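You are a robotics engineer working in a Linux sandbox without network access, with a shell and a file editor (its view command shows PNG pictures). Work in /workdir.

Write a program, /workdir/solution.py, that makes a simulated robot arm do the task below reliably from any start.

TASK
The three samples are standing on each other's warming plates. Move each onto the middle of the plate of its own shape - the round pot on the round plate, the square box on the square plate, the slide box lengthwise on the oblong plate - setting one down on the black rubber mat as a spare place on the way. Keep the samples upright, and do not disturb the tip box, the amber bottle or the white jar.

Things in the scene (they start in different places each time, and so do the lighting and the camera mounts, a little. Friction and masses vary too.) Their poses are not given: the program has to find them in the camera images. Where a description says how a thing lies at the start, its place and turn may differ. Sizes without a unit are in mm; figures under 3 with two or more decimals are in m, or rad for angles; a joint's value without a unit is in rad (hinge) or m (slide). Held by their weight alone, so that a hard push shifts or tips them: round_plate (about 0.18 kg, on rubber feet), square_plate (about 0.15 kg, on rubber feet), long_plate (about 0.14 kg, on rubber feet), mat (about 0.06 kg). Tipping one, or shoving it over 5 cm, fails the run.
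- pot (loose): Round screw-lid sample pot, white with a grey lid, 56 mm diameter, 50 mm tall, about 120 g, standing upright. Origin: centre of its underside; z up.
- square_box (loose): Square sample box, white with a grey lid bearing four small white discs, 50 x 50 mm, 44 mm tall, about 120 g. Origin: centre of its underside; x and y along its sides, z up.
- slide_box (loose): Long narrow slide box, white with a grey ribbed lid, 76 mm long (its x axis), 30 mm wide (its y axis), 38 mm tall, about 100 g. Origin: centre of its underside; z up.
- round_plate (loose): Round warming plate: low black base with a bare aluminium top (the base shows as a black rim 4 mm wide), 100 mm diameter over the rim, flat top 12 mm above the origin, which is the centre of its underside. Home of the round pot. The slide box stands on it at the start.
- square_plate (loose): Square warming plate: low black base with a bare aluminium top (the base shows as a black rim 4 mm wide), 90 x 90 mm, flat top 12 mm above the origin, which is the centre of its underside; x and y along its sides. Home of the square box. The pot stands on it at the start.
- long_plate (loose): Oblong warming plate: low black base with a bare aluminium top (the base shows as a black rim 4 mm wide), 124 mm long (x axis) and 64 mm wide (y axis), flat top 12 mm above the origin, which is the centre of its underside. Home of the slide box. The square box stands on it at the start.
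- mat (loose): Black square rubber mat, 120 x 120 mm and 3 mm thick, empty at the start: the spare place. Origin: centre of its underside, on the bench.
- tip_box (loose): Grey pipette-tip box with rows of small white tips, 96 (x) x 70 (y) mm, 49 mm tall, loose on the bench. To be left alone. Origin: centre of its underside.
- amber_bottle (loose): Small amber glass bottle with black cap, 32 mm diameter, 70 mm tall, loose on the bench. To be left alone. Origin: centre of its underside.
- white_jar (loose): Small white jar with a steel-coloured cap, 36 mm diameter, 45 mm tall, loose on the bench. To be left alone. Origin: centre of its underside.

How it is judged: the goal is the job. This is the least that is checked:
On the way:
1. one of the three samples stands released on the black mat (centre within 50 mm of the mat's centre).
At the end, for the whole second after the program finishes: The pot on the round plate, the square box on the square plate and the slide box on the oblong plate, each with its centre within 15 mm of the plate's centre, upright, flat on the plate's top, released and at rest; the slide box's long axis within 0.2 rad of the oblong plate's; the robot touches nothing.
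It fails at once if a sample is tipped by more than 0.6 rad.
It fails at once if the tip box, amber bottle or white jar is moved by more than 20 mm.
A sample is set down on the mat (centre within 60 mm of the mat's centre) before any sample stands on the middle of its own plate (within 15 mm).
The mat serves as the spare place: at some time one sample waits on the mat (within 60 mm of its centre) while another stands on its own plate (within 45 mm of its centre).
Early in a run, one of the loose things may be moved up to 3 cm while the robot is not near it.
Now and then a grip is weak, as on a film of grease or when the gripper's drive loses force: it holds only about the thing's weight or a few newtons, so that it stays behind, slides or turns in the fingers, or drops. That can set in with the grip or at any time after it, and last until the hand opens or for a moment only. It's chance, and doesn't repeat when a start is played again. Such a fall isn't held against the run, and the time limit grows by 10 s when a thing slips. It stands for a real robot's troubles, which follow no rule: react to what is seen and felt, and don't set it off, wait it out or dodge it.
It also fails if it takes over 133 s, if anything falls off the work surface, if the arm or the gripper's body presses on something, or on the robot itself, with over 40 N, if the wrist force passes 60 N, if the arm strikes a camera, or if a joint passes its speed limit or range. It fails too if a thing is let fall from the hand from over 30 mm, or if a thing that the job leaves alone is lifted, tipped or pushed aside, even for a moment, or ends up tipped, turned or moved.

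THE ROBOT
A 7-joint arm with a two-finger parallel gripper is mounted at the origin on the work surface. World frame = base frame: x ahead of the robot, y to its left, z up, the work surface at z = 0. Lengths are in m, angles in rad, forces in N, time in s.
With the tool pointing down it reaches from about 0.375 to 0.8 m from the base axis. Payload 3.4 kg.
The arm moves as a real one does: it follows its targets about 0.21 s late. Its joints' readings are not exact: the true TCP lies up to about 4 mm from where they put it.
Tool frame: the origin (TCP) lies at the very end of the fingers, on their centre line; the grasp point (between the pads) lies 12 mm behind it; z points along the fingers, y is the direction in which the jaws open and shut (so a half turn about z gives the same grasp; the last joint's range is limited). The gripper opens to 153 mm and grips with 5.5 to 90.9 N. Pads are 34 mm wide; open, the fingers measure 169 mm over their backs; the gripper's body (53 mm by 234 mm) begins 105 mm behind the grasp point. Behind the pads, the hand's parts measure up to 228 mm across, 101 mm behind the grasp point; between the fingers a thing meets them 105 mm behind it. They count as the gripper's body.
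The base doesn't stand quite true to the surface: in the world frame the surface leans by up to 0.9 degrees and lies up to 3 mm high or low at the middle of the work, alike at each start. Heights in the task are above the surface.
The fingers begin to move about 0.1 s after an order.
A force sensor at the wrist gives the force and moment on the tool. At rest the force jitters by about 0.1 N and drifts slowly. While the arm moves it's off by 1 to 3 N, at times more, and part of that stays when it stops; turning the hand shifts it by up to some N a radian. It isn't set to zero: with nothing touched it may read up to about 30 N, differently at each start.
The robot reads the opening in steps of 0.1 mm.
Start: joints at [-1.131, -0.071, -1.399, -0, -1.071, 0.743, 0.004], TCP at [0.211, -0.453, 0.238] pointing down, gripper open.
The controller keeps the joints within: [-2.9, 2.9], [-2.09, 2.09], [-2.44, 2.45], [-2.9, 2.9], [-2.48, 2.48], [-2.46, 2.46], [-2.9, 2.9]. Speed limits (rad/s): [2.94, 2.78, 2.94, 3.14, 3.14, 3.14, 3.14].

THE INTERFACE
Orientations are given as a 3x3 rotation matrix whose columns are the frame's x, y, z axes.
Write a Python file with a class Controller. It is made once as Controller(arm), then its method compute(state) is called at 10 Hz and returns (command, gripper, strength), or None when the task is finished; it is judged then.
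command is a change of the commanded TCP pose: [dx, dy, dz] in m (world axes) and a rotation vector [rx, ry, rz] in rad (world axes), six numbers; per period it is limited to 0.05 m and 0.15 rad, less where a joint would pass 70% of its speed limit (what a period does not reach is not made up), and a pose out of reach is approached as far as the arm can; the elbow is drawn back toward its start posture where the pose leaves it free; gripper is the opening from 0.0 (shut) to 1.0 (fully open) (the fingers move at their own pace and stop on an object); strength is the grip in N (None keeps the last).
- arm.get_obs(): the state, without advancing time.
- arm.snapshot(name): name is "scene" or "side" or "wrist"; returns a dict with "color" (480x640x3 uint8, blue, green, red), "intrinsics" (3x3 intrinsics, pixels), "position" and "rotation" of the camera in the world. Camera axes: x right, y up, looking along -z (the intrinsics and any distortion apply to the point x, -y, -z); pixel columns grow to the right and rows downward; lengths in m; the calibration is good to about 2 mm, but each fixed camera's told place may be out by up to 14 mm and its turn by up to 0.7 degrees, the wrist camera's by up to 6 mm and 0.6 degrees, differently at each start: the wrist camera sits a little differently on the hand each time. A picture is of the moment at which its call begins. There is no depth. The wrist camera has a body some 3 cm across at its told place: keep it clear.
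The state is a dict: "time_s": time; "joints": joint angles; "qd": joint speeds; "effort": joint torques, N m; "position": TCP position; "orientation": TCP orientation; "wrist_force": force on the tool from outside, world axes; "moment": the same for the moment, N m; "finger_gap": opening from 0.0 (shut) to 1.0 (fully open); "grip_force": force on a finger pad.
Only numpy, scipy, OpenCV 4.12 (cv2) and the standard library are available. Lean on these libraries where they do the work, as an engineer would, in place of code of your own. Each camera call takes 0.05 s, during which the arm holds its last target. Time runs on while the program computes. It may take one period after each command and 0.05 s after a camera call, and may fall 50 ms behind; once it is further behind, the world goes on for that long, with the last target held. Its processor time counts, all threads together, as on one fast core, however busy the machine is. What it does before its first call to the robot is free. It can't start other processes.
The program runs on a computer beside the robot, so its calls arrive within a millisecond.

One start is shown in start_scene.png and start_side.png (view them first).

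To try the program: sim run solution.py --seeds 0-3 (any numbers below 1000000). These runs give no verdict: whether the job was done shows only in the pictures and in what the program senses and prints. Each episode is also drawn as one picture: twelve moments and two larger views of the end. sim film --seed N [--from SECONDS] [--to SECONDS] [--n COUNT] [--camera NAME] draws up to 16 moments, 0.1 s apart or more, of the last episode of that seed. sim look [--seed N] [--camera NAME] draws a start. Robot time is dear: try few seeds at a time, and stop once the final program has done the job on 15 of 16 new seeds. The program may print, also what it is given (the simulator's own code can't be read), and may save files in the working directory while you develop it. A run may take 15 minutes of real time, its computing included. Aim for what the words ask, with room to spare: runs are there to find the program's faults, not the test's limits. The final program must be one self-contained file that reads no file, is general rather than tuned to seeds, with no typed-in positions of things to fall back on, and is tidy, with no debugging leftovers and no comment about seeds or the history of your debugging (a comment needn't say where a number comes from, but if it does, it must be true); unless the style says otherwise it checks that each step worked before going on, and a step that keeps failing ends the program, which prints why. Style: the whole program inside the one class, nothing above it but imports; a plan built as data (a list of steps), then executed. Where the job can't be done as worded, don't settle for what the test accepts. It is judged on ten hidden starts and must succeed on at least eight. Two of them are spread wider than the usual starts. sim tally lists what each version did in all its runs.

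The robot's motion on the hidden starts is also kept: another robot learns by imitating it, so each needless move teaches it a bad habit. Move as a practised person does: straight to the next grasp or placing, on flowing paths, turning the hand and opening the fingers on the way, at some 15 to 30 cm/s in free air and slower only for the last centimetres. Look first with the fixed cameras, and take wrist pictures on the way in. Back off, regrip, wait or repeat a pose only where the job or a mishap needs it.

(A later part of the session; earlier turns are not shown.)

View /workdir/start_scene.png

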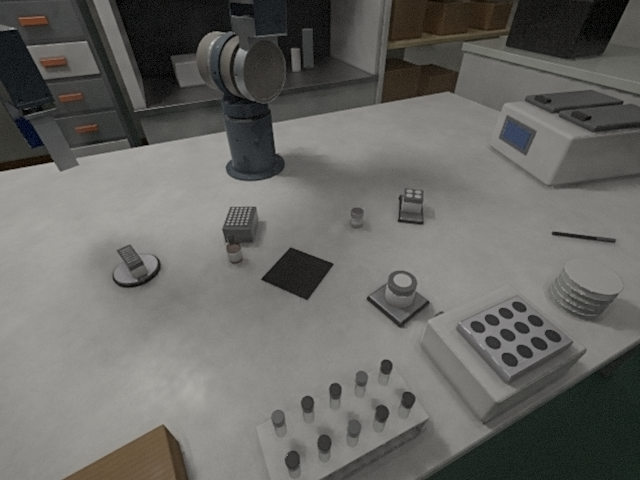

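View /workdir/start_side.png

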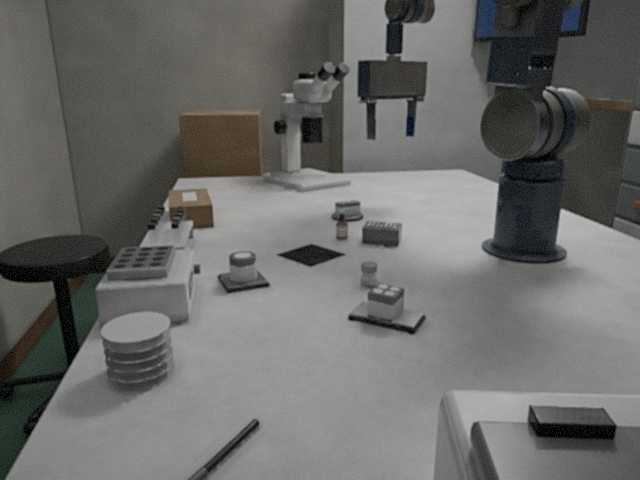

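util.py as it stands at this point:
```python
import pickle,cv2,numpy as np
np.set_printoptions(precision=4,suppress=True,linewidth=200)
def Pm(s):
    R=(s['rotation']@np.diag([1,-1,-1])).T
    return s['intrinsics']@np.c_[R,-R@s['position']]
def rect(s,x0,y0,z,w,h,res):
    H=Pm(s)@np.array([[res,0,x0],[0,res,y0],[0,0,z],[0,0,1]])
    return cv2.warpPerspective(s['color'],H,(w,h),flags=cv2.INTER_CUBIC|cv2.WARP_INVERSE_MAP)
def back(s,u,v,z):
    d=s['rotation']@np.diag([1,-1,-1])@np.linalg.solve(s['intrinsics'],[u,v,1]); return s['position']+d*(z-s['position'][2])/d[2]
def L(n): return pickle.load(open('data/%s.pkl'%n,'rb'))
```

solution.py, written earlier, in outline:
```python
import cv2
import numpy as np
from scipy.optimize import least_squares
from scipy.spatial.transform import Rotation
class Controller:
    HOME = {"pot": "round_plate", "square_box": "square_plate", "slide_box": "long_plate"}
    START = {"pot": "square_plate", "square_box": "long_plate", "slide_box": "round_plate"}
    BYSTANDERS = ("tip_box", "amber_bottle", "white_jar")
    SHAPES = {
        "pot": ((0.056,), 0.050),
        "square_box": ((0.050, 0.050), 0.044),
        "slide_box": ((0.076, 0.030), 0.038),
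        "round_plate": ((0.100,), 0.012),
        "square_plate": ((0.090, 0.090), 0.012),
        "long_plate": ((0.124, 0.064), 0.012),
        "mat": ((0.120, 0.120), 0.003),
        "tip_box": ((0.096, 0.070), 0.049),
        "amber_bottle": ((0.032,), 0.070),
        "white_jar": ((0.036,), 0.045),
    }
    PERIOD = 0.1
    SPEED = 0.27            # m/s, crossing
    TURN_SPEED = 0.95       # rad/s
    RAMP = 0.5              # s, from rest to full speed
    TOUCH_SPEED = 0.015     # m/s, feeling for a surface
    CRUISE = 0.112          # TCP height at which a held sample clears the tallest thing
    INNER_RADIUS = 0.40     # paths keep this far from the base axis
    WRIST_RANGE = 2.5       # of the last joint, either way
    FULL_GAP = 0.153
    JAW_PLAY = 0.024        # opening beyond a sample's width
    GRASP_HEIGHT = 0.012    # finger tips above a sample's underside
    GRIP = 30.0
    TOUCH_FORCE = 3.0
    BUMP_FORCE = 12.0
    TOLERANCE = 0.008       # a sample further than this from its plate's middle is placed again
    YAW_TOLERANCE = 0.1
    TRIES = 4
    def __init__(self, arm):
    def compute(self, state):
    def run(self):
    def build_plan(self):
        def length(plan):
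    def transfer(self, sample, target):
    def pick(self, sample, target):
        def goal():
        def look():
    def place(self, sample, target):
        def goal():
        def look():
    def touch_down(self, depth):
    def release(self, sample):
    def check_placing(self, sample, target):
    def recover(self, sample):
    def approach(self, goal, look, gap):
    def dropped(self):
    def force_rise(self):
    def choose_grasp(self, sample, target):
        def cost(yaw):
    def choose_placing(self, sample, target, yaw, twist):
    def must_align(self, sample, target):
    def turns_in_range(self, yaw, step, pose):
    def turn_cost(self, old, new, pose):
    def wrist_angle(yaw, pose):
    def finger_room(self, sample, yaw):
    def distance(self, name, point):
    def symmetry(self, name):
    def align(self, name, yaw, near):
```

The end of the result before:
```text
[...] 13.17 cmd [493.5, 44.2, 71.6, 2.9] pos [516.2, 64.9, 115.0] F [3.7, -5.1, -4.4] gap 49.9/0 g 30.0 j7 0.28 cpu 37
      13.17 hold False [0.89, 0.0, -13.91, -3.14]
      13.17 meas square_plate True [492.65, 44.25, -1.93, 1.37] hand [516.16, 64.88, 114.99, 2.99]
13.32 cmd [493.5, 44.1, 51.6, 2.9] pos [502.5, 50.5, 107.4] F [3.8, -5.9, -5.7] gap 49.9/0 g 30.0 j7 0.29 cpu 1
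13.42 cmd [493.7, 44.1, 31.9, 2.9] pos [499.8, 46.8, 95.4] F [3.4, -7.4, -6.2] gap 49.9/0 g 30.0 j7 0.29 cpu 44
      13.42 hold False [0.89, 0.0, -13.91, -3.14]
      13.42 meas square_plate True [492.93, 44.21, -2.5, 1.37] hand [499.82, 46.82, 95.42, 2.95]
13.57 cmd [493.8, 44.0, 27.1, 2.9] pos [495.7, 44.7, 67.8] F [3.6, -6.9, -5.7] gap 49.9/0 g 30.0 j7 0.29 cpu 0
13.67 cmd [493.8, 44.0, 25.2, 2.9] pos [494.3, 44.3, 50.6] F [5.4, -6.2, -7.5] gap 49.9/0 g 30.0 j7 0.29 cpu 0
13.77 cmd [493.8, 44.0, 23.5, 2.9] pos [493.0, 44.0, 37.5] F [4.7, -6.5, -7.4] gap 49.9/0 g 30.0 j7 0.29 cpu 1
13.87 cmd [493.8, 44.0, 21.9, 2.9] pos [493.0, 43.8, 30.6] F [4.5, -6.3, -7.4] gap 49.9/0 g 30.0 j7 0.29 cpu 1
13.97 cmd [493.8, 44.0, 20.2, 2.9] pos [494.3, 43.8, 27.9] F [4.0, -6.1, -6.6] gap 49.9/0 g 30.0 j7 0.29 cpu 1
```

View /workdir/pics/film_32_1.png

```bash
cd /workdir; python3 - <<'E'
from util import *; from solution import Controller
ims=[]
for s in (1,2):
  d=L('r%d'%s); c=Controller(None); last=None
  ps=[p for p in d['pics'] if p['cam']=='wrist' and p['held']]
  for p in ps[1::max(1,len(ps)//6)][:6]:
    class A:
        get_obs=lambda s:p['state']
        snapshot=lambda s,n:p['shot']
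    c.arm=A(); c.mount=d['mount']; v=c.wrist_view(); im=p['shot']['color'].copy()
    im[v['free']==0,2]+=30
    im=cv2.resize(im,None,fx=2,fy=2)
    for n,q in p['fits']+[(p['held'],c.compose(c.hand(),p['hold']))]:
        for u in c.project(v['matrix'],c.place_edges(c.marks[n],q,v)[0]): cv2.circle(im,(int(u[0]*2+1),int(u[1]*2+1)),1,(0,255,0),-1)
    ims.append(im[280:760,280:920])
cv2.imwrite('m.png',np.vstack([np.hstack(ims[i*3:i*3+3]) for i in range(4)]))
E
```

View /workdir/m.png

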